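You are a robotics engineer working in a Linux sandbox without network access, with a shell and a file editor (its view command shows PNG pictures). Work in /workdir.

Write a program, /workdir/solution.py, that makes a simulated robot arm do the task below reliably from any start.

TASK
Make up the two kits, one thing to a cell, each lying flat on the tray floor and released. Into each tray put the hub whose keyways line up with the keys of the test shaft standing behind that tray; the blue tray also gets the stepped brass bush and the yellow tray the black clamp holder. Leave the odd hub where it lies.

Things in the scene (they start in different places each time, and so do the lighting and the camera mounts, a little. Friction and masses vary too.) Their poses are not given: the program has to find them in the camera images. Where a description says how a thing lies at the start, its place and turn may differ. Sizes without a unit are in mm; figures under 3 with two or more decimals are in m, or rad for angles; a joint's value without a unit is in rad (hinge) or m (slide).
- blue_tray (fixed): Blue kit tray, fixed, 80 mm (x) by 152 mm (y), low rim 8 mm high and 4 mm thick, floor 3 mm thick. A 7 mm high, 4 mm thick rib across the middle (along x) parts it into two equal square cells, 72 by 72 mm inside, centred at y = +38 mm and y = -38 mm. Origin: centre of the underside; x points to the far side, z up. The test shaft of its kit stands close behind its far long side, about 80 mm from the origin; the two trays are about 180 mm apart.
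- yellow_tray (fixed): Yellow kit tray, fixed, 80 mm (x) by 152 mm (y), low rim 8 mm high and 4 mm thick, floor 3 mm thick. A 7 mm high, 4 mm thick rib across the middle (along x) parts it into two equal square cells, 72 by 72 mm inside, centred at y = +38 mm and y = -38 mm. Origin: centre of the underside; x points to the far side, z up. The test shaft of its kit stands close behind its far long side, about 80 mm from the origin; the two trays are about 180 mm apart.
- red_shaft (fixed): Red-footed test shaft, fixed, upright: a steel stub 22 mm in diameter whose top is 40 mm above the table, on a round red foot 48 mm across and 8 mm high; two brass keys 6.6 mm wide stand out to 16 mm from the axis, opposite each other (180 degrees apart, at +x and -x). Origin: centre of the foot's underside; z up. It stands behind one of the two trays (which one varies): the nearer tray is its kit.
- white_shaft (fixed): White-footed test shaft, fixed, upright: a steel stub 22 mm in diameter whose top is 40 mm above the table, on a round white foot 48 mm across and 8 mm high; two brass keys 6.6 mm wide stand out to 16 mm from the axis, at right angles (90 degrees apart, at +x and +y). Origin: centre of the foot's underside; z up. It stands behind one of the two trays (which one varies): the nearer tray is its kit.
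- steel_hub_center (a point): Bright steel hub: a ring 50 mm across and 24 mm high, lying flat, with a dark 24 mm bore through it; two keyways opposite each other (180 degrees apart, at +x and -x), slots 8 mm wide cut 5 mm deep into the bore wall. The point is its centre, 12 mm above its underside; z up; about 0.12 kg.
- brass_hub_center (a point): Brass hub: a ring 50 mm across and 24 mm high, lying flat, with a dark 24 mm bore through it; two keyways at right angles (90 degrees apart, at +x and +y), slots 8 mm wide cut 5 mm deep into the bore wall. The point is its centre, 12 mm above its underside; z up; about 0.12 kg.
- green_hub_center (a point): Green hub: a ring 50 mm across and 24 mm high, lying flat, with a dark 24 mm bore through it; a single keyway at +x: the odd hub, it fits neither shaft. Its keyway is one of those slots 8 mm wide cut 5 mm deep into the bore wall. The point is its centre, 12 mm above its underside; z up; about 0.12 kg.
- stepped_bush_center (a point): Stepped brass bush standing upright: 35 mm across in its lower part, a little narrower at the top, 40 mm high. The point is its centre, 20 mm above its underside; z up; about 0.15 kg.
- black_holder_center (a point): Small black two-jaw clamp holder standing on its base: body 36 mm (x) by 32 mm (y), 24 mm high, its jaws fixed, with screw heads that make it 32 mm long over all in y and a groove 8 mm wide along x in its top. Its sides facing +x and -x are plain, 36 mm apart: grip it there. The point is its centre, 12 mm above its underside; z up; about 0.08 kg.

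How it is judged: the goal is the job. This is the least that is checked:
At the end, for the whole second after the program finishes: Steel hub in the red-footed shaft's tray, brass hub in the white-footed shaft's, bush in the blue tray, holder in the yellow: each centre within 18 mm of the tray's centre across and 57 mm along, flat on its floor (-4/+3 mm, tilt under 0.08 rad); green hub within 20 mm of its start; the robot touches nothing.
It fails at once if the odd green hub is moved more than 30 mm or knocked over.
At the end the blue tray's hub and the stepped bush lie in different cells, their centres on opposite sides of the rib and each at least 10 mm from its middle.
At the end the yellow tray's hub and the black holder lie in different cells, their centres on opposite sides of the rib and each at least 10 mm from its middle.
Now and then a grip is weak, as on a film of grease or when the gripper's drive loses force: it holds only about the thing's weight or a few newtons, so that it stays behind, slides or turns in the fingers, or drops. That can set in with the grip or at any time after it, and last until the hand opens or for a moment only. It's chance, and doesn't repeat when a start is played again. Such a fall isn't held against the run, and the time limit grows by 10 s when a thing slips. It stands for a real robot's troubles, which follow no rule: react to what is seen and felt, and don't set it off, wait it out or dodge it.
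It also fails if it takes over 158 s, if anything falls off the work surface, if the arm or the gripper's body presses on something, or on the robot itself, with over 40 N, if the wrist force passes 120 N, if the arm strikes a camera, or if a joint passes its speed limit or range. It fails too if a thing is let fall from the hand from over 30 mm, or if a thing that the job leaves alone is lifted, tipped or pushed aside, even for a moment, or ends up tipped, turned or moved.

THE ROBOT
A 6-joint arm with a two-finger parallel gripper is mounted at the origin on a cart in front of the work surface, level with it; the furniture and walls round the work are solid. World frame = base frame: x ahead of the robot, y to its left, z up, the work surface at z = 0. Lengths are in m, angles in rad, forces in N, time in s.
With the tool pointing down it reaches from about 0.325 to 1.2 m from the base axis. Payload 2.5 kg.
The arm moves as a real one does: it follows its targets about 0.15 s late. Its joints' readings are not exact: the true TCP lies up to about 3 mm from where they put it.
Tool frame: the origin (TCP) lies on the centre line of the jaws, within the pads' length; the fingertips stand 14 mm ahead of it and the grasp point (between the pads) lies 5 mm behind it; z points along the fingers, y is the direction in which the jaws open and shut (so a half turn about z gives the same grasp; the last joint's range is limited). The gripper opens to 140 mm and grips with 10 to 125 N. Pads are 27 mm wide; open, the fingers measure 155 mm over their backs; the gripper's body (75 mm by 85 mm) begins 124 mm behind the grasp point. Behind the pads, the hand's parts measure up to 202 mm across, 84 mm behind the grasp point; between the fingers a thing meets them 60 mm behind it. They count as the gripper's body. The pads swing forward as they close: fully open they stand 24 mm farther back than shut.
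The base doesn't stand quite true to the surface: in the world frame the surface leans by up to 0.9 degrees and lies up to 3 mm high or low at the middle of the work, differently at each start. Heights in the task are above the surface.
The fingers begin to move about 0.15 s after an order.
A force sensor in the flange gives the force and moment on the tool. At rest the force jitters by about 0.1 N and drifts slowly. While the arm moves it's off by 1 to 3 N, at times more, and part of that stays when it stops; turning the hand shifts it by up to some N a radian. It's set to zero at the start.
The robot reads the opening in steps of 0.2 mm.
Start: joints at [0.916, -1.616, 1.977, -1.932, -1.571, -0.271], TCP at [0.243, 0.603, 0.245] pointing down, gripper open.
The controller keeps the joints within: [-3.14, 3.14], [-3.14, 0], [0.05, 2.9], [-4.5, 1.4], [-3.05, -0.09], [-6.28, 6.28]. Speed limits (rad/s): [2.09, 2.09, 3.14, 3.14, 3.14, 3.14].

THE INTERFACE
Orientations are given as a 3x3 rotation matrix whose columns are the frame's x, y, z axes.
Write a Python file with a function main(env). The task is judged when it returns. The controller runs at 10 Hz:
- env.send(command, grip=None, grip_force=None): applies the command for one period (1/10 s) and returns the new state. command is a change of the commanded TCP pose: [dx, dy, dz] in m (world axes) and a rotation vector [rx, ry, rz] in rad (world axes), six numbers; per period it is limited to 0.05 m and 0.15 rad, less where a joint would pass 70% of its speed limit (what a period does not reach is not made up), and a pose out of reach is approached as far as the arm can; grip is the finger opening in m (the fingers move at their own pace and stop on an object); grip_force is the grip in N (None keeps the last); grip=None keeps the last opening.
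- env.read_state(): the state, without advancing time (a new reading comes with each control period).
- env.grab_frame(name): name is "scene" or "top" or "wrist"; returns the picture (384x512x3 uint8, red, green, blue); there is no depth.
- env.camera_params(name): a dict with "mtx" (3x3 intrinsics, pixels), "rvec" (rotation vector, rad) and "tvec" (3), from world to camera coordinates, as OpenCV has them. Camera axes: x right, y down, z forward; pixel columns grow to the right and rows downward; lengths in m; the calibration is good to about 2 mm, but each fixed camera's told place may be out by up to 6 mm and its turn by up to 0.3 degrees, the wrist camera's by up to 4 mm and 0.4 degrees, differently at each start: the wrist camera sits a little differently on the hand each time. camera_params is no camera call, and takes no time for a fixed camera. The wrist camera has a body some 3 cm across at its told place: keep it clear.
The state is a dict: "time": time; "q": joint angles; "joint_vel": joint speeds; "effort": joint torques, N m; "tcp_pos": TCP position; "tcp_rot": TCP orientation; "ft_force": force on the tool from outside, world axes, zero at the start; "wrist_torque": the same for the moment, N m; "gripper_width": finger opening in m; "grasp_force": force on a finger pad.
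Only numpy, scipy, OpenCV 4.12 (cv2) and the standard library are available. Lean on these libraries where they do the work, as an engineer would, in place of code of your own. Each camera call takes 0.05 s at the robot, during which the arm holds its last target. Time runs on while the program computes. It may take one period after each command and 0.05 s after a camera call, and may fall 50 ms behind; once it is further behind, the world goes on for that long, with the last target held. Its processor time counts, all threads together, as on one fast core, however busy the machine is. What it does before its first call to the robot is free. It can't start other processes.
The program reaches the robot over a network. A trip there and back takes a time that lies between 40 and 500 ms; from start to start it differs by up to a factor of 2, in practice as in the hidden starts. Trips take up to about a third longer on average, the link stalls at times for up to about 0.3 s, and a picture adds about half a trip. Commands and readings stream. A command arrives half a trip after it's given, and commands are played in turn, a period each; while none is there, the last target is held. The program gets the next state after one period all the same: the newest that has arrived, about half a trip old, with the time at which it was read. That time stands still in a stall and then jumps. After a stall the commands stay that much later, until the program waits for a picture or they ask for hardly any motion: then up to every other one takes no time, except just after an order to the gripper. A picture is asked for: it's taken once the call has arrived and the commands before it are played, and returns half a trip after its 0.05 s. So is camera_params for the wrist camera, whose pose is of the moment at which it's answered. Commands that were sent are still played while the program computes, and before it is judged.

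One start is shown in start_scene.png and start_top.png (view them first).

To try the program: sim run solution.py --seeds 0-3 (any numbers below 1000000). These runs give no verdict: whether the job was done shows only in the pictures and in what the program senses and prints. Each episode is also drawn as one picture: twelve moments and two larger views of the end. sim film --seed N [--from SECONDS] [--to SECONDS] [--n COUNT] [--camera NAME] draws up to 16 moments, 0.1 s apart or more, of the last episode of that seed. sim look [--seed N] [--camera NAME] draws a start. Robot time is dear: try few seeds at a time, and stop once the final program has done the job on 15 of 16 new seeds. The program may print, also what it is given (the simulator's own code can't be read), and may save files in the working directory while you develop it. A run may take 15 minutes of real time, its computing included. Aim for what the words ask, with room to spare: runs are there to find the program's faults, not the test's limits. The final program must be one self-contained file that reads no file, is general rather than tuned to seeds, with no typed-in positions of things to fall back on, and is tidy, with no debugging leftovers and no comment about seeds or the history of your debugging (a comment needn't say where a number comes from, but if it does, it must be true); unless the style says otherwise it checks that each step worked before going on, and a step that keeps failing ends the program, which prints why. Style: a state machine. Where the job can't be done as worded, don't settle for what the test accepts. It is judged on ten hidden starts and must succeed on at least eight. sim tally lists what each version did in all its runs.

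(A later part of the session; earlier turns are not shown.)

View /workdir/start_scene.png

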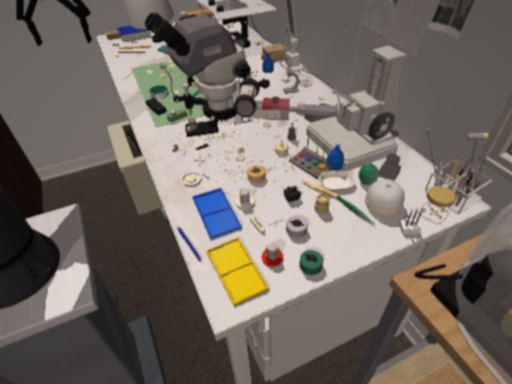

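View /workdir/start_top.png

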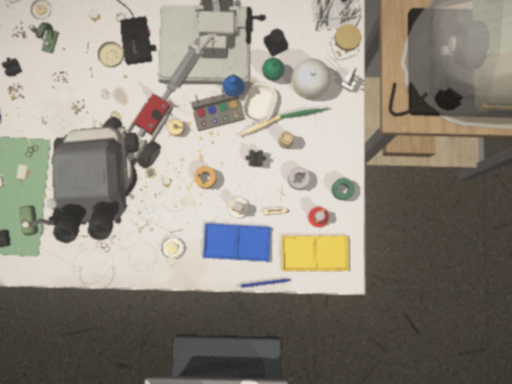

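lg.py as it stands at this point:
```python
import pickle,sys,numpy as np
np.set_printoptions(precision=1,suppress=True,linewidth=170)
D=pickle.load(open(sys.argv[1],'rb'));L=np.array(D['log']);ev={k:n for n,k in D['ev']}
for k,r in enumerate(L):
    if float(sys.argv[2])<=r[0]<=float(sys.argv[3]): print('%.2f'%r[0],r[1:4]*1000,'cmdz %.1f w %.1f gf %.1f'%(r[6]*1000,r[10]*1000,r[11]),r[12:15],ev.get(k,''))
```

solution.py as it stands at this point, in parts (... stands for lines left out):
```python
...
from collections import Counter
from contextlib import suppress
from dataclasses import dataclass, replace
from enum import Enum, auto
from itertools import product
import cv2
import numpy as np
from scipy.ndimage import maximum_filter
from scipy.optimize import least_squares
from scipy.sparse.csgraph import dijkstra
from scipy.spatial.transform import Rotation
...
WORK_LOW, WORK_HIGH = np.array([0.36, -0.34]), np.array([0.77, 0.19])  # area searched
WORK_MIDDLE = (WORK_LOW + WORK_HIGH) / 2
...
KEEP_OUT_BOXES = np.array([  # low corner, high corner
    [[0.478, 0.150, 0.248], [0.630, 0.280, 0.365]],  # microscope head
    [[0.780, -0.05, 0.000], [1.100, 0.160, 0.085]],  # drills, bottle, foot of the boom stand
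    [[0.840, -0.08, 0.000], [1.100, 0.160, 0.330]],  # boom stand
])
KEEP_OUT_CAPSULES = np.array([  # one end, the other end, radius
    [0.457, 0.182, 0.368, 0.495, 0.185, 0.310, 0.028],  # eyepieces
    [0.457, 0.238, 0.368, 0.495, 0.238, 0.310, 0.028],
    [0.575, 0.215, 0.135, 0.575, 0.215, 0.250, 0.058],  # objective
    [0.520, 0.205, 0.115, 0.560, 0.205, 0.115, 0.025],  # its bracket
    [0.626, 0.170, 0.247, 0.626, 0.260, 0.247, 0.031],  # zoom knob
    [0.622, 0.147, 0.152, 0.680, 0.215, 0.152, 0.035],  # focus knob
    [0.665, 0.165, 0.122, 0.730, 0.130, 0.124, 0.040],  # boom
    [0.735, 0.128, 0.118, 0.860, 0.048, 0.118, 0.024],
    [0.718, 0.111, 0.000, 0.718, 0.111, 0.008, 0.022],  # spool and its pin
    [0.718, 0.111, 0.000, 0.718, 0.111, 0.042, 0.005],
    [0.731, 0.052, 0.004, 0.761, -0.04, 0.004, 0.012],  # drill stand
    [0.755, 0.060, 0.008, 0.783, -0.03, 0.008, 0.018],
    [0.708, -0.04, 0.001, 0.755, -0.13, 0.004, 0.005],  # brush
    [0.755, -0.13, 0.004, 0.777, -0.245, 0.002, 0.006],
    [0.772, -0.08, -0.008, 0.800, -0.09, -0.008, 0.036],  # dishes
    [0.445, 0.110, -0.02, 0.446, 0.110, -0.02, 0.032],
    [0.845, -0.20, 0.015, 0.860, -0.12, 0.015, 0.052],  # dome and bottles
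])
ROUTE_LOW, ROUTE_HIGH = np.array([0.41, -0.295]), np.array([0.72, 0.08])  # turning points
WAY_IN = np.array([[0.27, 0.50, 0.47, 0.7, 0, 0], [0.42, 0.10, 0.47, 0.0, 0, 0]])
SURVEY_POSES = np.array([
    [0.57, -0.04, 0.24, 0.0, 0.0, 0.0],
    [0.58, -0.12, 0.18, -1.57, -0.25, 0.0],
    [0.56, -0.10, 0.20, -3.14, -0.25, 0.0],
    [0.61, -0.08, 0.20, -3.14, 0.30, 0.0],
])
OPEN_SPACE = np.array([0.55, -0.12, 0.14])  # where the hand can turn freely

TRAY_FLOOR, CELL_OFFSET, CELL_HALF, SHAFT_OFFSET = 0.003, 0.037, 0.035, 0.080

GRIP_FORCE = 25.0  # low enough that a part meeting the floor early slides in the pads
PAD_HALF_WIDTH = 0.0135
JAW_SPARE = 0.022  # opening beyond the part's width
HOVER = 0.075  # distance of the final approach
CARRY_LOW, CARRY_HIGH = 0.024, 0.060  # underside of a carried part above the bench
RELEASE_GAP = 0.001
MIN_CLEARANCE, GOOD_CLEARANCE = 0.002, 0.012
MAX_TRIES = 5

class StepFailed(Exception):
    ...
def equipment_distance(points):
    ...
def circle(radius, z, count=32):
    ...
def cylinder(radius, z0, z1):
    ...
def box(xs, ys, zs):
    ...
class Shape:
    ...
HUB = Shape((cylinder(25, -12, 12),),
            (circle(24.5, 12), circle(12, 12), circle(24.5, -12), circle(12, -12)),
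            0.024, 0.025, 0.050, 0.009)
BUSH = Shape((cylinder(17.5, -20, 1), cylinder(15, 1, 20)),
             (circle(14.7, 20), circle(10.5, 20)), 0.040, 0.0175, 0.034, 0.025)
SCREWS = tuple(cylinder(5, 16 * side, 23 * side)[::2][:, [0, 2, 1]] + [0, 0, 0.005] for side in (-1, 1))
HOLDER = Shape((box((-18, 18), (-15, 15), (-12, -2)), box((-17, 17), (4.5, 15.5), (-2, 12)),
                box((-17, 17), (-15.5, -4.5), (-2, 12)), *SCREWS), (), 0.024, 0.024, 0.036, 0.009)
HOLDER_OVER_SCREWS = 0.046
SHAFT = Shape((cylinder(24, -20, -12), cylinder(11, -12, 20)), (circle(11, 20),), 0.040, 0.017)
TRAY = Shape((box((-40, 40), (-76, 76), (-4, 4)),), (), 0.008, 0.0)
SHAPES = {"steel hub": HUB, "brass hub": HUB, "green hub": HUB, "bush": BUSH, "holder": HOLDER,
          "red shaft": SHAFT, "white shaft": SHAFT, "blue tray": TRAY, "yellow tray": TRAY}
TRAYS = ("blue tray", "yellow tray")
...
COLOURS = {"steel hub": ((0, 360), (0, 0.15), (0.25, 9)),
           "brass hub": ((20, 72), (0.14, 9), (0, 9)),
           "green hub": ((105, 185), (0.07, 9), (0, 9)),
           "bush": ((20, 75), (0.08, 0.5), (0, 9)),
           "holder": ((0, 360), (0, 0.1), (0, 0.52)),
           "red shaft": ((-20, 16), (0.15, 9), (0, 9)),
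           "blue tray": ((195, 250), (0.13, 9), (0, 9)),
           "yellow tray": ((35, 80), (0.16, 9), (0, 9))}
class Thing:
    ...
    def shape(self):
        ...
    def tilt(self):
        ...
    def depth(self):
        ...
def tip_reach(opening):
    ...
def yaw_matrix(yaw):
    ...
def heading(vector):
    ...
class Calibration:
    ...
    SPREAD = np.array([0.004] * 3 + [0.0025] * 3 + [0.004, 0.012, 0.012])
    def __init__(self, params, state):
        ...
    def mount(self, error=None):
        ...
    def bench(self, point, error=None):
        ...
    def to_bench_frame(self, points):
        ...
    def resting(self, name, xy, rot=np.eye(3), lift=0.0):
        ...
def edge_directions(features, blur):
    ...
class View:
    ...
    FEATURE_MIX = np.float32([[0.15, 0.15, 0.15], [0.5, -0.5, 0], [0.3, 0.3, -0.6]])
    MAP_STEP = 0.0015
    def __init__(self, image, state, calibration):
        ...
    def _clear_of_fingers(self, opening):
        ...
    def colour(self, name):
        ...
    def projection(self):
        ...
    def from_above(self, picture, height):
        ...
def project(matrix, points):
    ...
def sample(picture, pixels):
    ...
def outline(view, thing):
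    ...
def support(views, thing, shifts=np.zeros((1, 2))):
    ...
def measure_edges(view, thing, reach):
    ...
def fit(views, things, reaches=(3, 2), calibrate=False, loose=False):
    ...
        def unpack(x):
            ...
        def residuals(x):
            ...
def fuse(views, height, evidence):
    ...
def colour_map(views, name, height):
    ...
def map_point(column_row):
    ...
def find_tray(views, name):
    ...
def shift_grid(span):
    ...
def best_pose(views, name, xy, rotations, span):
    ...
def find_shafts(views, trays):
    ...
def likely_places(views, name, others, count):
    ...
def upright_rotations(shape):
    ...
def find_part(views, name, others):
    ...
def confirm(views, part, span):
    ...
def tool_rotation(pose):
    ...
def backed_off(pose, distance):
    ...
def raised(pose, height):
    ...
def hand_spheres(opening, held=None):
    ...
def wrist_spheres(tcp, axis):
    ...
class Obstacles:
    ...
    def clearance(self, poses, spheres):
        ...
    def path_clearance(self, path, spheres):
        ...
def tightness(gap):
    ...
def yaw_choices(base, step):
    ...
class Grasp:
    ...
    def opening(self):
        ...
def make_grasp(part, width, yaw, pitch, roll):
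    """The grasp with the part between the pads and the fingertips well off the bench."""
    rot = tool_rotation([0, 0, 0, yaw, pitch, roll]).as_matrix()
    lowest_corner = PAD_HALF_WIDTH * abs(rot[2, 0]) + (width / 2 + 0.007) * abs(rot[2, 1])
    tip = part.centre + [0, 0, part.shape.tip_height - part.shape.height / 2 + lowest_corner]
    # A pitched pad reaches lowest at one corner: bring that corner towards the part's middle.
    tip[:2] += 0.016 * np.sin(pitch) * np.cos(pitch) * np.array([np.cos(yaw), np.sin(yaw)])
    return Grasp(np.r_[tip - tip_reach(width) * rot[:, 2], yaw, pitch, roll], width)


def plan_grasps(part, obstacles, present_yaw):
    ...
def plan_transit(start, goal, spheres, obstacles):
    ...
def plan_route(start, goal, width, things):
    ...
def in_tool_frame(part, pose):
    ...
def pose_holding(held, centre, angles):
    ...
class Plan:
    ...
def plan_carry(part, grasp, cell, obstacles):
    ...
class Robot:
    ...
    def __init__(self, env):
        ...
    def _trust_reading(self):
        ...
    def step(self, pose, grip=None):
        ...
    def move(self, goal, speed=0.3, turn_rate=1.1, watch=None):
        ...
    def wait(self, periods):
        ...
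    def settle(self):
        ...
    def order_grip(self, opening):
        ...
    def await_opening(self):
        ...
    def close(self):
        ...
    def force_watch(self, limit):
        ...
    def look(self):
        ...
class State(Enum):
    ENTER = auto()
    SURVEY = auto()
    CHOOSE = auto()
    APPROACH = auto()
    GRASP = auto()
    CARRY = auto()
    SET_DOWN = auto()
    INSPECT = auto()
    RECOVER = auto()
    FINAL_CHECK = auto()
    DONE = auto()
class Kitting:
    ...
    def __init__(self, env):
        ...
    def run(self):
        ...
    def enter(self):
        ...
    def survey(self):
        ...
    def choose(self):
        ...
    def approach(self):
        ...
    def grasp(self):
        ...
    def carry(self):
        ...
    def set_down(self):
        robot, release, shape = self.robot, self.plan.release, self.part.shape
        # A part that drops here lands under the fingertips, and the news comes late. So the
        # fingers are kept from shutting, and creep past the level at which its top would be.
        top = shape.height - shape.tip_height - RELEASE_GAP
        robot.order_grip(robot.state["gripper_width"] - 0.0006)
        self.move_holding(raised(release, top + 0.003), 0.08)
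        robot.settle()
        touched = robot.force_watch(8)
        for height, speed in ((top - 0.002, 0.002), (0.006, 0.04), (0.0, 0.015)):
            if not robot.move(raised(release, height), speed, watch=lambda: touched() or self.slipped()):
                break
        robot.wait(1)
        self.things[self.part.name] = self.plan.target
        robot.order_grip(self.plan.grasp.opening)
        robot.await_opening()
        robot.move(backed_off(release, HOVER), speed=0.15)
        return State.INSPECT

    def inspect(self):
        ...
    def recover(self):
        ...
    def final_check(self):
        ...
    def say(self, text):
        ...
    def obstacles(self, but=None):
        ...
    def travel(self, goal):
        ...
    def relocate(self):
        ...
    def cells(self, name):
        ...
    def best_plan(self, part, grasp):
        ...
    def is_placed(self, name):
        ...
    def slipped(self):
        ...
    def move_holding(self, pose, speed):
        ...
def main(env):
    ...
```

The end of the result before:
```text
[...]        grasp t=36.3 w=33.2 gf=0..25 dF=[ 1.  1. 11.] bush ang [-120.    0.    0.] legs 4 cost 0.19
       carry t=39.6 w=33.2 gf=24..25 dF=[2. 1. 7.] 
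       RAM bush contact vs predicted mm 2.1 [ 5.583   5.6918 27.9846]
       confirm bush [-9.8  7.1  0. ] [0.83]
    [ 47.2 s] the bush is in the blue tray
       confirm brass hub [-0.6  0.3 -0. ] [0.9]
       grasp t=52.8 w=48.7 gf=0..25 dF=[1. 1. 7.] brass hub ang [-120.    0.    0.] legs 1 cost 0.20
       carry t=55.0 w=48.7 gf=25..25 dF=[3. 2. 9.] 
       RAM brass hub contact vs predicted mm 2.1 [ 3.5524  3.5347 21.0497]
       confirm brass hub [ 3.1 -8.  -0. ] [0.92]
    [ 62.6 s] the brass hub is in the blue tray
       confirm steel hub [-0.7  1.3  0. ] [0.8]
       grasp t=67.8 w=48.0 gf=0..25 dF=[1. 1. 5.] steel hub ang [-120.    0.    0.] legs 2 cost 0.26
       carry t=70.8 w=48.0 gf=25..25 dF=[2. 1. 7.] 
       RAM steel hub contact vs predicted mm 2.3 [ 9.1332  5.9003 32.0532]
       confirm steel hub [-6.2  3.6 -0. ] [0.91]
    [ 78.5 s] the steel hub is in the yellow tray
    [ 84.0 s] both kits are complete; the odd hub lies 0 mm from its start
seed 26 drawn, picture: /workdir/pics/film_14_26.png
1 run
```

```bash
cd /workdir; python3 - <<'E'
t=open('solution.py').read()
t=t.replace("part.shape.height / 2 + lowest_corner]","part.shape.height / 2 + lowest_corner + TIP_ALLOWANCE]")
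t=t.replace("JAW_SPARE = ","TIP_ALLOWANCE = 0.002  # the fingertips touch this much sooner than the pictures suggest\nJAW_SPARE = ",1)
t=t.replace('''                break
        robot.wait(1)
''','''                break
        if self.slipped():
            self.say(f"the {self.part.name} slipped out over its cell")
            robot.move(raised(robot.pose, 0.006), speed=0.05)
        robot.wait(1)
''')
open('solution.py','w').write(t)
E
cat solution.py hook.py > dev.py; sim run dev.py --seeds 1-4 | grep -v -e printed -e "cal \["
```

```text
seed 1: ran (83.58 s, 1.79 s of it while the program computed)
  peaks (forces smoothed over 0.04 s; joint_speed as a share of its limit): {'wrist_N': 57.49, 'joint_speed': 0.45}
    d/r_777599.pkl
    [ 12.8 s] kits: {'steel hub': 'yellow tray', 'brass hub': 'blue tray', 'bush': 'blue tray', 'holder': 'yellow tray'}
       [('blue tray', (0.442, -0.037)), ('yellow tray', (0.447, -0.21)), ('white shaft', (0.517, -0.024)), ('red shaft', (0.529, -0.218)), ('green hub', (0.695, -0.223)), ('holder', (0.618, -0.054)), ('brass hub', (0.638, -0.287)), ('bush', (0.704, -0.136)), ('steel hub', (0.661, 0.008))]
       confirm holder [-0.   0.2  0. ] [0.72]
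       grasp t=19.2 w=34.6 gf=0..26 dF=[1. 1. 4.] holder ang [-116.    0.    0.] legs 2 cost 0.26
       carry t=22.2 w=34.6 gf=25..26 dF=[2. 2. 6.] 
       set_down t=28.5 w=57.9 gf=0..25 dF=[2. 1. 1.] 
       confirm holder [ 0.6 -0.6 -0. ] [0.71]
    [ 29.5 s] the holder is in the yellow tray
       confirm steel hub [-1.  -0.2 -0. ] [0.76]
       grasp t=34.9 w=47.9 gf=0..26 dF=[1. 1. 5.] steel hub ang [-120.    0.    0.] legs 1 cost 0.28
       carry t=37.8 w=47.9 gf=25..26 dF=[2. 2. 7.] 
       set_down t=44.2 w=72.0 gf=0..25 dF=[1. 2. 2.] 
       confirm steel hub [ 0.3 -0.3 -0. ] [0.9]
    [ 45.2 s] the steel hub is in the yellow tray
       confirm brass hub [-0.6  0.9  0. ] [0.89]
       grasp t=50.1 w=48.7 gf=0..25 dF=[1. 1. 6.] brass hub ang [-120.    0.    0.] legs 3 cost 0.35
       carry t=54.2 w=48.7 gf=25..25 dF=[2. 2. 8.] 
       set_down t=60.7 w=72.0 gf=0..25 dF=[1. 2. 4.] 
       confirm brass hub [ 0.6 -0.   0. ] [0.92]
    [ 61.8 s] the brass hub is in the blue tray
       confirm bush [-0.8  0.5 -0. ] [0.75]
       grasp t=66.8 w=33.1 gf=0..25 dF=[1. 1. 5.] bush ang [-120.    0.    0.] legs 1 cost 0.27
       carry t=69.5 w=32.5 gf=16..30 dF=[3. 1. 8.] 
       set_down t=76.0 w=56.0 gf=0..35 dF=[11.  8. 60.] 
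       confirm bush [ 3.4 -1.3 -0. ] [0.8]
    [ 77.1 s] the bush is in the blue tray
    [ 82.1 s] both kits are complete; the odd hub lies 0 mm from its start
seed 2: ran (93.86 s, 1.86 s of it while the program computed)
  peaks (forces smoothed over 0.04 s; joint_speed as a share of its limit): {'wrist_N': 7.57, 'joint_speed': 0.47}
    d/r_663549.pkl
    [ 14.6 s] kits: {'steel hub': 'yellow tray', 'brass hub': 'blue tray', 'bush': 'blue tray', 'holder': 'yellow tray'}
       [('blue tray', (0.44, -0.219)), ('yellow tray', (0.449, -0.032)), ('white shaft', (0.521, -0.223)), ('red shaft', (0.53, -0.041)), ('green hub', (0.634, -0.144)), ('holder', (0.587, -0.253)), ('brass hub', (0.589, 0.103)), ('bush', (0.685, -0.204)), ('steel hub', (0.629, -0.039))]
       confirm holder [0.4 0.  0. ] [0.72]
       grasp t=21.2 w=34.6 gf=0..26 dF=[1. 1. 4.] holder ang [-195.    0.    0.] legs 3 cost 0.30
       carry t=24.9 w=34.6 gf=25..26 dF=[2. 3. 6.] 
       set_down t=31.9 w=57.9 gf=0..25 dF=[1. 1. 2.] 
       confirm holder [-0.  -0.3 -0. ] [0.71]
    [ 33.5 s] the holder is in the yellow tray
       confirm bush [-0.9  1.  -0. ] [0.79]
       grasp t=39.5 w=33.1 gf=0..25 dF=[1. 2. 4.] bush ang [-195.    0.    0.] legs 4 cost 0.27
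       carry t=43.5 w=33.1 gf=25..25 dF=[3. 1. 7.] 
       set_down t=50.5 w=56.0 gf=0..25 dF=[1. 1. 2.] 
       confirm bush [0.1 0.3 0. ] [0.83]
    [ 51.9 s] the bush is in the blue tray
       confirm steel hub [-0.7 -0.3 -0. ] [0.77]
       grasp t=57.8 w=47.9 gf=0..26 dF=[1. 1. 5.] steel hub ang [-195.    0.    0.] legs 2 cost 0.39
       carry t=60.9 w=47.9 gf=25..26 dF=[3. 2. 7.] 
       set_down t=67.8 w=72.0 gf=0..25 dF=[1. 2. 2.] 
       confirm steel hub [-0.1  0.1  0. ] [0.92]
    [ 69.2 s] the steel hub is in the yellow tray
       confirm brass hub [-0.5 -0.4 -0. ] [0.88]
       grasp t=75.3 w=48.5 gf=0..25 dF=[3. 4. 5.] brass hub ang [-150.  -18.    0.] legs 2 cost 0.36
       carry t=79.2 w=48.5 gf=25..25 dF=[3. 1. 9.] 
       set_down t=86.0 w=72.0 gf=0..25 dF=[1. 1. 1.] 
       confirm brass hub [ 0.1 -0.2  0. ] [0.91]
    [ 87.5 s] the brass hub is in the blue tray
    [ 92.3 s] both kits are complete; the odd hub lies 0 mm from its start
seed 3: ran (92.57 s, 1.97 s of it while the program computed)
  peaks (forces smoothed over 0.04 s; joint_speed as a share of its limit): {'wrist_N': 16.35, 'joint_speed': 0.45}
    d/r_767623.pkl
    [ 12.8 s] kits: {'steel hub': 'blue tray', 'brass hub': 'yellow tray', 'bush': 'blue tray', 'holder': 'yellow tray'}
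       [('blue tray', (0.45, -0.033)), ('yellow tray', (0.436, -0.221)), ('red shaft', (0.525, -0.035)), ('white shaft', (0.516, -0.218)), ('green hub', (0.603, 0.07)), ('holder', (0.595, -0.087)), ('brass hub', (0.606, -0.297)), ('bush', (0.637, -0.151)), ('steel hub', (0.657, -0.006))]
       confirm brass hub [-0.4  1.   0. ] [0.86]
       grasp t=18.9 w=47.9 gf=0..25 dF=[1. 1. 5.] brass hub ang [-180.    0.    0.] legs 3 cost 0.18
       carry t=21.8 w=47.9 gf=25..25 dF=[2. 1. 9.] 
       set_down t=28.2 w=72.0 gf=0..25 dF=[1. 1. 2.] 
       confirm brass hub [ 0.2 -0.2  0. ] [0.75]
    [ 29.3 s] the brass hub is in the yellow tray
       confirm holder [-0.1  0.5  0. ] [0.7]
       grasp t=34.7 w=34.6 gf=0..25 dF=[2. 2. 5.] holder ang [-100.    0.    0.] legs 1 cost 0.18
       carry t=37.0 w=34.6 gf=25..25 dF=[2. 1. 6.] 
       set_down t=43.5 w=57.9 gf=0..25 dF=[2. 1. 1.] 
       confirm holder [ 0.4 -0.2  0. ] [0.74]
    [ 44.6 s] the holder is in the yellow tray
       confirm bush [-0.7  1.1  0. ] [0.64]
       grasp t=49.5 w=33.9 gf=0..25 dF=[1. 1. 5.] bush ang [-105.    0.    0.] legs 2 cost 0.30
       carry t=50.3 w=4.9 gf=1..14 dF=[3. 1. 4.] 
    [ 50.3 s] CARRY failed: the bush slipped out of the fingers
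       confirm FAIL bush 0.1
       refound [ 0.6063 -0.144   0.0161] tilt 0.03
       confirm bush [-0.4  0.2 -0. ] [0.63]
       grasp t=60.8 w=33.2 gf=0..25 dF=[1. 1. 5.] bush ang [-180.    0.    0.] legs 2 cost 0.27
       carry t=64.0 w=33.1 gf=25..25 dF=[3. 2. 9.] 
       set_down t=70.5 w=56.0 gf=0..25 dF=[1. 2. 3.] 
       confirm bush [-0.  -0.2  0. ] [0.7]
    [ 71.5 s] the bush is in the blue tray
       confirm steel hub [-2.  -0.4 -0. ] [0.67]
       grasp t=76.3 w=48.7 gf=0..25 dF=[2. 1. 6.] steel hub ang [-180.    0.    0.] legs 2 cost 0.31
       carry t=79.5 w=48.7 gf=25..25 dF=[3. 2. 9.] 
       set_down t=86.2 w=72.0 gf=0..25 dF=[2. 1. 4.] 
       confirm steel hub [ 0.3 -0.2  0. ] [0.87]
    [ 87.2 s] the steel hub is in the blue tray
    [ 91.1 s] both kits are complete; the odd hub lies 0 mm from its start
seed 4: ran (80.92 s, 1.83 s of it while the program computed)
  peaks (forces smoothed over 0.04 s; joint_speed as a share of its limit): {'wrist_N': 6.74, 'joint_speed': 0.45}
    d/r_739186.pkl
    [ 12.4 s] kits: {'steel hub': 'yellow tray', 'brass hub': 'blue tray', 'bush': 'blue tray', 'holder': 'yellow tray'}
       [('blue tray', (0.457, -0.217)), ('yellow tray', (0.45, -0.037)), ('white shaft', (0.538, -0.21)), ('red shaft', (0.533, -0.027)), ('green hub', (0.595, -0.132)), ('holder', (0.609, 0.023)), ('brass hub', (0.59, -0.272)), ('bush', (0.653, -0.211)), ('steel hub', (0.662, -0.039))]
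       confirm brass hub [-0.3  0.5  0. ] [0.91]
       grasp t=18.4 w=48.7 gf=0..25 dF=[1. 6. 8.] brass hub ang [-180.    0.    0.] legs 2 cost 0.14
       carry t=20.6 w=48.7 gf=25..25 dF=[3. 2. 8.] 
       set_down t=27.1 w=72.0 gf=0..25 dF=[1. 1. 2.] 
       confirm brass hub [ 0.1 -0.3 -0. ] [0.94]
    [ 28.0 s] the brass hub is in the blue tray
       confirm holder [-0.5 -1.4  0. ] [0.76]
       grasp t=33.2 w=34.6 gf=0..26 dF=[1. 1. 5.] holder ang [-178.    0.    0.] legs 3 cost 0.17
       carry t=36.0 w=34.6 gf=25..26 dF=[3. 1. 7.] 
       set_down t=42.7 w=57.9 gf=0..25 dF=[1. 2. 2.] 
       confirm holder [ 0.1 -0.4 -0. ] [0.75]
    [ 43.7 s] the holder is in the yellow tray
       confirm bush [-0.7  0.5 -0. ] [0.79]
       grasp t=48.7 w=33.1 gf=0..25 dF=[1. 1. 4.] bush ang [-180.    0.    0.] legs 1 cost 2.20
       carry t=51.5 w=33.1 gf=25..25 dF=[2. 1. 7.] 
       set_down t=58.6 w=56.0 gf=0..25 dF=[1. 1. 2.] 
       confirm bush [ 0.2 -0.5 -0. ] [0.82]
    [ 59.7 s] the bush is in the blue tray
       confirm steel hub [-1.2  0.1 -0. ] [0.77]
       grasp t=64.5 w=48.7 gf=0..25 dF=[1. 2. 6.] steel hub ang [-180.    0.    0.] legs 1 cost 2.33
       carry t=67.4 w=48.7 gf=25..25 dF=[3. 2. 8.] 
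       set_down t=74.4 w=72.0 gf=0..25 dF=[2. 1. 3.] 
       confirm steel hub [ 0.1 -0.2 -0. ] [0.91]
    [ 75.5 s] the steel hub is in the yellow tray
    [ 79.4 s] both kits are complete; the odd hub lies 0 mm from its start
seed 1 drawn, picture: /workdir/pics/film_18_1.png
seed 2 drawn, picture: /workdir/pics/film_18_2.png
seed 3 drawn, picture: /workdir/pics/film_18_3.png
seed 4 drawn, picture: /workdir/pics/film_18_4.png
4 run
```

```bash
cd /workdir; python3 lg.py d/r_777599.pkl 66.5 76; echo; python3 lg.py d/r_767623.pkl 48.8 51.5; sim film --seed 3 --from 49.2 --to 51.4 --n 12 --camera wrist; sim film --seed 1 --from 66.6 --to 76 --n 16 --camera wrist
```

```text
66.57 [ 703.3 -135.5   37.3] cmdz 37.0 w 33.1 gf 24.9 [-4.5  6.   4.7] 
66.67 [ 703.3 -135.5   37.3] cmdz 37.0 w 33.1 gf 24.9 [-4.2  5.9  4.6] 
66.78 [ 703.3 -135.5   37.3] cmdz 37.0 w 33.1 gf 24.9 [-4.1  6.2  4.7] 
66.86 [ 703.3 -135.5   37.3] cmdz 39.0 w 33.1 gf 24.9 [-4.2  6.1  4.7] carry
66.97 [ 703.3 -135.5   37.3] cmdz 43.0 w 33.1 gf 24.9 [-4.6  6.4  4.4] 
67.08 [ 703.3 -135.5   37.3] cmdz 49.0 w 33.1 gf 24.9 [-4.2  6.1  4.3] 
67.16 [ 703.1 -135.4   37.5] cmdz 55.0 w 33.1 gf 24.6 [-3.7  5.8 -1.9] 
67.28 [ 702.8 -135.3   39.7] cmdz 59.0 w 33.1 gf 24.6 [-3.5  5.7 -1.7] 
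67.37 [ 702.8 -135.3   43.4] cmdz 61.0 w 33.1 gf 24.5 [-3.1  5.5 -3. ] 
67.47 [ 702.9 -135.3   48.8] cmdz 61.1 w 33.8 gf 15.7 [-3.2  5.4 -1.8] 
67.58 [ 703.  -135.3   54.5] cmdz 61.2 w 32.5 gf 30.3 [-4.4  6.  -2. ] 
67.67 [ 703.  -135.4   58.1] cmdz 61.3 w 32.5 gf 30.3 [-3.4  5.6 -1.9] 
67.77 [ 702.1 -135.2   60.2] cmdz 61.4 w 32.5 gf 30.3 [-2.9  6.6 -1.8] 
67.87 [ 698.3 -134.3   60.8] cmdz 61.6 w 32.5 gf 30.3 [-2.4  5.4 -1.2] 
67.97 [ 691.4 -132.6   61. ] cmdz 61.8 w 32.5 gf 30.3 [-2.7  5.2 -1.4] 
68.06 [ 683.4 -130.7   61.2] cmdz 61.9 w 32.5 gf 30.3 [-1.5  6.  -0.5] 
68.17 [ 668.5 -127.2   61.3] cmdz 62.1 w 32.5 gf 30.3 [-2.3  6.2 -1.7] 
68.25 [ 658.  -124.7   61.5] cmdz 62.2 w 32.5 gf 30.3 [-2.5  5.7 -1.4] 
68.33 [ 646.2 -121.8   61.6] cmdz 62.4 w 32.5 gf 30.3 [-2.7  6.2 -2.1] 
68.47 [ 627.1 -117.3   61.9] cmdz 62.5 w 32.5 gf 30.3 [-2.6  6.2 -2.4] 
68.58 [ 611.5 -113.5   62. ] cmdz 62.7 w 32.5 gf 30.3 [-3.4  5.7 -0.7] 
68.67 [ 598.4 -110.4   62.2] cmdz 62.9 w 32.5 gf 30.3 [-3.1  5.5 -1.8] 
68.76 [ 585.2 -107.3   62.3] cmdz 63.0 w 32.5 gf 30.3 [-3.1  5.3 -1.1] 
68.87 [ 569.7 -103.6   62.5] cmdz 63.2 w 32.5 gf 30.3 [-4.1  5.7 -1.3] 
68.97 [554.2 -99.8  62.7] cmdz 63.3 w 32.5 gf 30.3 [-3.4  6.  -0.8] 
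69.07 [541.  -96.7  62.9] cmdz 63.5 w 32.5 gf 30.3 [-3.   4.8 -2. ] 
69.17 [525.5 -93.   63.1] cmdz 63.7 w 32.5 gf 30.3 [-3.1  6.3 -1.9] 
69.27 [512.3 -89.9  63.2] cmdz 63.8 w 32.5 gf 30.3 [-2.8  5.7 -2. ] 
69.34 [501.6 -87.3  63.3] cmdz 63.9 w 32.5 gf 30.3 [-3.9  5.4 -0.9] 
69.46 [484.8 -83.3  63.5] cmdz 63.9 w 32.5 gf 30.3 [-3.   5.2 -2.3] 
69.57 [470.  -79.7  63.7] cmdz 63.9 w 32.5 gf 30.3 [-3.5  5.2 -2. ] set_down
69.67 [458.8 -77.   63.7] cmdz 63.4 w 32.5 gf 30.3 [-3.5  5.8 -1.5] 
69.73 [453.2 -75.6  63.7] cmdz 62.4 w 32.5 gf 30.3 [-3.5  6.1 -1.5] 
69.87 [446.7 -74.   63.7] cmdz 61.4 w 32.5 gf 30.3 [-3.8  5.9 -2.3] 
69.97 [445.3 -73.7  63.7] cmdz 60.9 w 32.5 gf 30.3 [-3.5  6.  -1.5] 
70.08 [445.  -73.6  63.2] cmdz 60.9 w 32.5 gf 30.3 [-3.2  5.6 -1.6] 
70.17 [444.9 -73.6  62.3] cmdz 60.9 w 32.5 gf 30.3 [-3.   5.8 -1.7] 
70.28 [444.8 -73.6  61.5] cmdz 60.9 w 32.5 gf 30.3 [-3.1  5.8 -1.6] 
70.38 [444.8 -73.6  61. ] cmdz 60.9 w 32.5 gf 30.3 [-3.5  5.9 -1.7] 
70.47 [444.8 -73.6  60.8] cmdz 60.8 w 32.5 gf 30.3 [-3.3  5.8 -1.6] 
70.57 [444.8 -73.6  60.8] cmdz 60.8 w 32.5 gf 30.3 [-3.3  5.6 -1.5] 
70.67 [444.8 -73.6  60.8] cmdz 60.6 w 32.5 gf 30.3 [-3.3  5.6 -1.7] 
70.78 [444.8 -73.6  60.8] cmdz 60.4 w 32.5 gf 30.3 [-2.9  5.6 -1.7] 
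70.86 [444.8 -73.6  60.7] cmdz 60.2 w 32.5 gf 30.3 [-3.3  5.6 -1.6] 
70.93 [444.8 -73.6  60.7] cmdz 60.0 w 32.5 gf 30.3 [-3.2  5.9 -1.8] 
71.08 [444.8 -73.6  60.5] cmdz 59.8 w 32.5 gf 30.3 [-3.1  5.7 -1.7] 
71.16 [444.8 -73.6  60.3] cmdz 59.6 w 32.5 gf 30.3 [-3.1  5.7 -1.7] 
71.27 [444.8 -73.6  60.1] cmdz 59.5 w 32.5 gf 30.3 [-3.2  5.7 -2.1] 
71.38 [444.8 -73.6  59.9] cmdz 59.3 w 32.5 gf 30.3 [-3.3  5.7 -1.9] 
71.47 [444.8 -73.6  59.7] cmdz 59.1 w 32.5 gf 30.3 [-3.1  5.5 -1.7] 
71.57 [444.8 -73.6  59.6] cmdz 58.9 w 32.5 gf 30.3 [-3.1  5.7 -2.2] 
71.67 [444.8 -73.6  59.4] cmdz 58.7 w 32.5 gf 30.3 [-2.7  5.8 -1.9] 
71.75 [444.8 -73.6  59.2] cmdz 58.5 w 32.5 gf 30.3 [-2.7  5.8 -1.8] 
71.88 [444.8 -73.6  59. ] cmdz 58.3 w 32.5 gf 30.3 [-2.8  5.9 -1.9] 
71.96 [444.8 -73.6  58.8] cmdz 58.1 w 32.5 gf 30.3 [-3.   6.  -1.7] 
72.07 [444.8 -73.6  58.6] cmdz 57.9 w 32.5 gf 30.3 [-2.8  5.7 -1.6] 
72.16 [444.8 -73.6  58.4] cmdz 57.7 w 32.5 gf 30.3 [-2.9  5.8 -1.7] 
72.27 [444.8 -73.6  58.2] cmdz 57.5 w 32.5 gf 30.3 [-3.   5.7 -1.3] 
72.37 [444.8 -73.6  58. ] cmdz 57.3 w 32.5 gf 30.3 [-3.1  5.6 -1.6] 
72.47 [444.8 -73.6  57.8] cmdz 57.1 w 32.5 gf 30.3 [-3.6  5.9 -1.3] 
72.57 [444.8 -73.6  57.6] cmdz 57.0 w 32.5 gf 30.3 [-3.   5.8 -0.9] 
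72.63 [444.8 -73.6  57.5] cmdz 56.8 w 32.5 gf 30.3 [-2.9  5.7 -0.8] 
72.78 [444.8 -73.6  57.2] cmdz 56.6 w 32.5 gf 30.3 [-3.   5.8 -0.9] 
72.83 [444.8 -73.6  57.1] cmdz 56.4 w 32.5 gf 30.3 [-3.1  5.8 -1.2] 
72.94 [444.8 -73.6  56.9] cmdz 56.2 w 32.5 gf 30.3 [-3.   5.7 -1. ] 
73.06 [444.8 -73.6  56.7] cmdz 56.0 w 32.5 gf 30.3 [-3.2  5.4 -0.8] 
73.16 [444.8 -73.6  56.5] cmdz 55.9 w 32.5 gf 30.3 [-3.3  5.8 -0.9] 
73.27 [444.8 -73.6  56.3] cmdz 55.9 w 32.5 gf 30.3 [-3.1  5.7 -1.1] 
73.35 [444.8 -73.6  56.1] cmdz 55.2 w 32.5 gf 30.3 [-3.2  5.8 -1. ] 
73.47 [444.8 -73.6  55.9] cmdz 53.9 w 32.5 gf 30.3 [-3.3  6.  -1.1] 
73.57 [444.8 -73.6  55.8] cmdz 51.9 w 32.5 gf 30.3 [-3.4  5.9 -1.1] 
73.67 [444.8 -73.6  55.6] cmdz 50.6 w 32.5 gf 30.3 [-3.2  5.8 -1.3] 
73.69 [444.8 -73.6  55.6] cmdz 49.9 w 32.5 gf 30.3 [-3.2  5.7 -1.2] 
73.88 [444.9 -73.6  53.7] cmdz 49.5 w 32.5 gf 30.3 [-3.1  5.7 -0.9] 
73.97 [444.8 -73.6  52.1] cmdz 48.8 w 32.5 gf 30.3 [-3.   5.9 -1.3] 
74.02 [444.8 -73.6  51.5] cmdz 47.6 w 32.5 gf 30.3 [-2.7  6.  -1.1] 
74.16 [444.8 -73.6  50.1] cmdz 46.1 w 32.5 gf 30.3 [-3.4  5.8 -1.6] 
74.27 [444.8 -73.6  49.4] cmdz 45.0 w 32.5 gf 30.3 [-3.2  5.6 -1.3] 
74.37 [444.8 -73.6  48.7] cmdz 44.3 w 32.5 gf 30.3 [-3.7  6.3 -1.7] 
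74.46 [444.9 -73.6  47.8] cmdz 43.9 w 32.5 gf 30.3 [-3.7  5.7 -1.6] 
74.56 [445.4 -73.9  47. ] cmdz 43.9 w 32.5 gf 32.3 [-8.3  8.5 22.6] 
74.67 [446.4 -74.5  46.7] cmdz 43.9 w 32.5 gf 34.0 [-12.   10.8  42.8] 
74.76 [446.9 -74.9  46.6] cmdz 43.9 w 32.5 gf 34.7 [-14.3  12.   52.4] 
74.86 [447.3 -75.1  46.5] cmdz 43.9 w 32.5 gf 35.2 [-15.   13.   57.6] 
74.97 [447.4 -75.2  46.4] cmdz 43.9 w 32.5 gf 35.0 [-13.7  12.2  54.4] 
75.04 [446.7 -74.7  45.6] cmdz 43.9 w 40.5 gf 0.0 [-4.1  6.1 -0. ] 
75.14 [445.1 -73.7  44.1] cmdz 43.9 w 55.9 gf 0.0 [-3.2  6.3 -0.1] 
75.28 [445.  -73.7  43.9] cmdz 47.6 w 56.0 gf 0.0 [-3.   6.1 -0.1] 
75.37 [445.  -73.7  43.9] cmdz 55.1 w 56.0 gf 0.0 [-3.   6.  -0.4] 
75.47 [445.  -73.7  43.9] cmdz 66.4 w 56.0 gf 0.0 [-2.9  5.9 -0.2] 
75.56 [444.9 -73.6  44.4] cmdz 81.4 w 56.0 gf 0.0 [-2.9  6.1 -0.5] 
75.67 [444.8 -73.6  48.3] cmdz 96.4 w 56.0 gf 0.0 [-3.4  6.3 -0.5] 
75.77 [444.9 -73.6  54.6] cmdz 107.6 w 56.0 gf 0.0 [-2.8  6.6 -0.3] 
75.85 [444.9 -73.7  63. ] cmdz 115.1 w 56.0 gf 0.0 [-4.   6.3 -0.2] 
75.97 [445.1 -73.8  79.8] cmdz 118.9 w 56.0 gf 0.0 [-3.8  6.5 -0.9] 

48.83 [ 636.6 -150.2   37.6] cmdz 37.2 w 56.0 gf 0.0 [-1.  -1.9 -0.3] 
48.93 [ 636.7 -150.2   37.3] cmdz 37.2 w 35.8 gf 1.0 [-1.8 -1.2  1.6] 
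49.02 [ 636.9 -150.4   37.5] cmdz 37.2 w 33.1 gf 25.0 [-1.7 -1.6  4.2] 
49.12 [ 636.9 -150.4   37.4] cmdz 37.2 w 33.1 gf 24.9 [-0.7 -1.8  2.1] 
49.23 [ 636.9 -150.4   37.4] cmdz 37.2 w 33.6 gf 17.6 [-0.6 -2.   0.6] 
49.33 [ 636.9 -150.3   37.3] cmdz 37.2 w 33.8 gf 14.5 [-0.4 -2.1  1.2] 
49.42 [ 636.9 -150.3   37.3] cmdz 37.2 w 33.9 gf 14.4 [-0.6 -2.2  1.5] 
49.52 [ 636.9 -150.3   37.3] cmdz 37.2 w 33.9 gf 14.4 [-0.9 -1.9  1.1] 
49.62 [ 636.9 -150.3   37.3] cmdz 39.2 w 33.9 gf 14.4 [-0.5 -2.2  1.2] carry
49.72 [ 636.9 -150.3   37.3] cmdz 43.2 w 33.9 gf 14.4 [-0.7 -2.2  1.3] 
49.83 [ 636.9 -150.3   37.3] cmdz 49.2 w 33.9 gf 14.4 [-0.6 -2.1  1.1] 
49.93 [ 636.6 -150.2   37.8] cmdz 55.2 w 33.8 gf 14.1 [-0.8 -2.1 -1.6] 
50.04 [ 636.6 -150.2   40.2] cmdz 59.2 w 33.8 gf 13.1 [-1.6 -2.1 -2.3] 
50.12 [ 636.5 -150.2   43.6] cmdz 61.2 w 33.8 gf 11.3 [-2.4 -2.  -1.9] 
50.23 [ 636.6 -150.2   49.5] cmdz 61.1 w 33.2 gf 12.1 [-1.8 -1.5 -1.7] 
50.33 [ 638.2 -151.    56.1] cmdz 61.0 w 4.9 gf 0.7 [ 2.5 -3.3  4.8] 
50.43 [ 636.9 -150.4   58.8] cmdz 61.0 w 0.0 gf 0.0 [-1.4 -1.8 -0.6] recover
50.51 [ 636.2 -150.3   60.3] cmdz 61.0 w 0.0 gf 0.0 [-0.8 -2.2 -1.1] 
50.58 [ 634.2 -149.9   60.9] cmdz 61.0 w 0.0 gf 0.0 [-0.2 -1.8 -0.6] 
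50.73 [ 628.3 -148.9   61. ] cmdz 61.0 w 0.0 gf 0.0 [-1.9 -1.7 -0.6] 
50.83 [ 626.9 -148.7   61. ] cmdz 61.0 w 20.2 gf 0.0 [-1.3 -1.6 -0.7] 
50.93 [ 626.6 -148.7   61. ] cmdz 61.0 w 45.2 gf 0.0 [-0.9 -1.3 -0.8] 
51.03 [ 626.5 -148.7   61. ] cmdz 61.0 w 56.0 gf 0.0 [-1.5 -1.4 -0.8] 
51.12 [ 626.5 -148.7   61. ] cmdz 63.6 w 56.0 gf 0.0 [-1.1 -1.5 -0.7] 
51.19 [ 626.5 -148.7   61. ] cmdz 68.7 w 56.0 gf 0.0 [-1.3 -1.6 -0.6] 
51.33 [ 626.5 -148.7   61. ] cmdz 76.4 w 56.0 gf 0.0 [-1.1 -1.7 -0.6] 
51.43 [ 626.4 -148.6   61.8] cmdz 84.1 w 56.0 gf 0.0 [-1.  -1.1 -1. ] 
picture: /workdir/pics/part_0_3.png
picture: /workdir/pics/part_1_1.png
```

View /workdir/pics/part_0_3.png

View /workdir/pics/part_1_1.png

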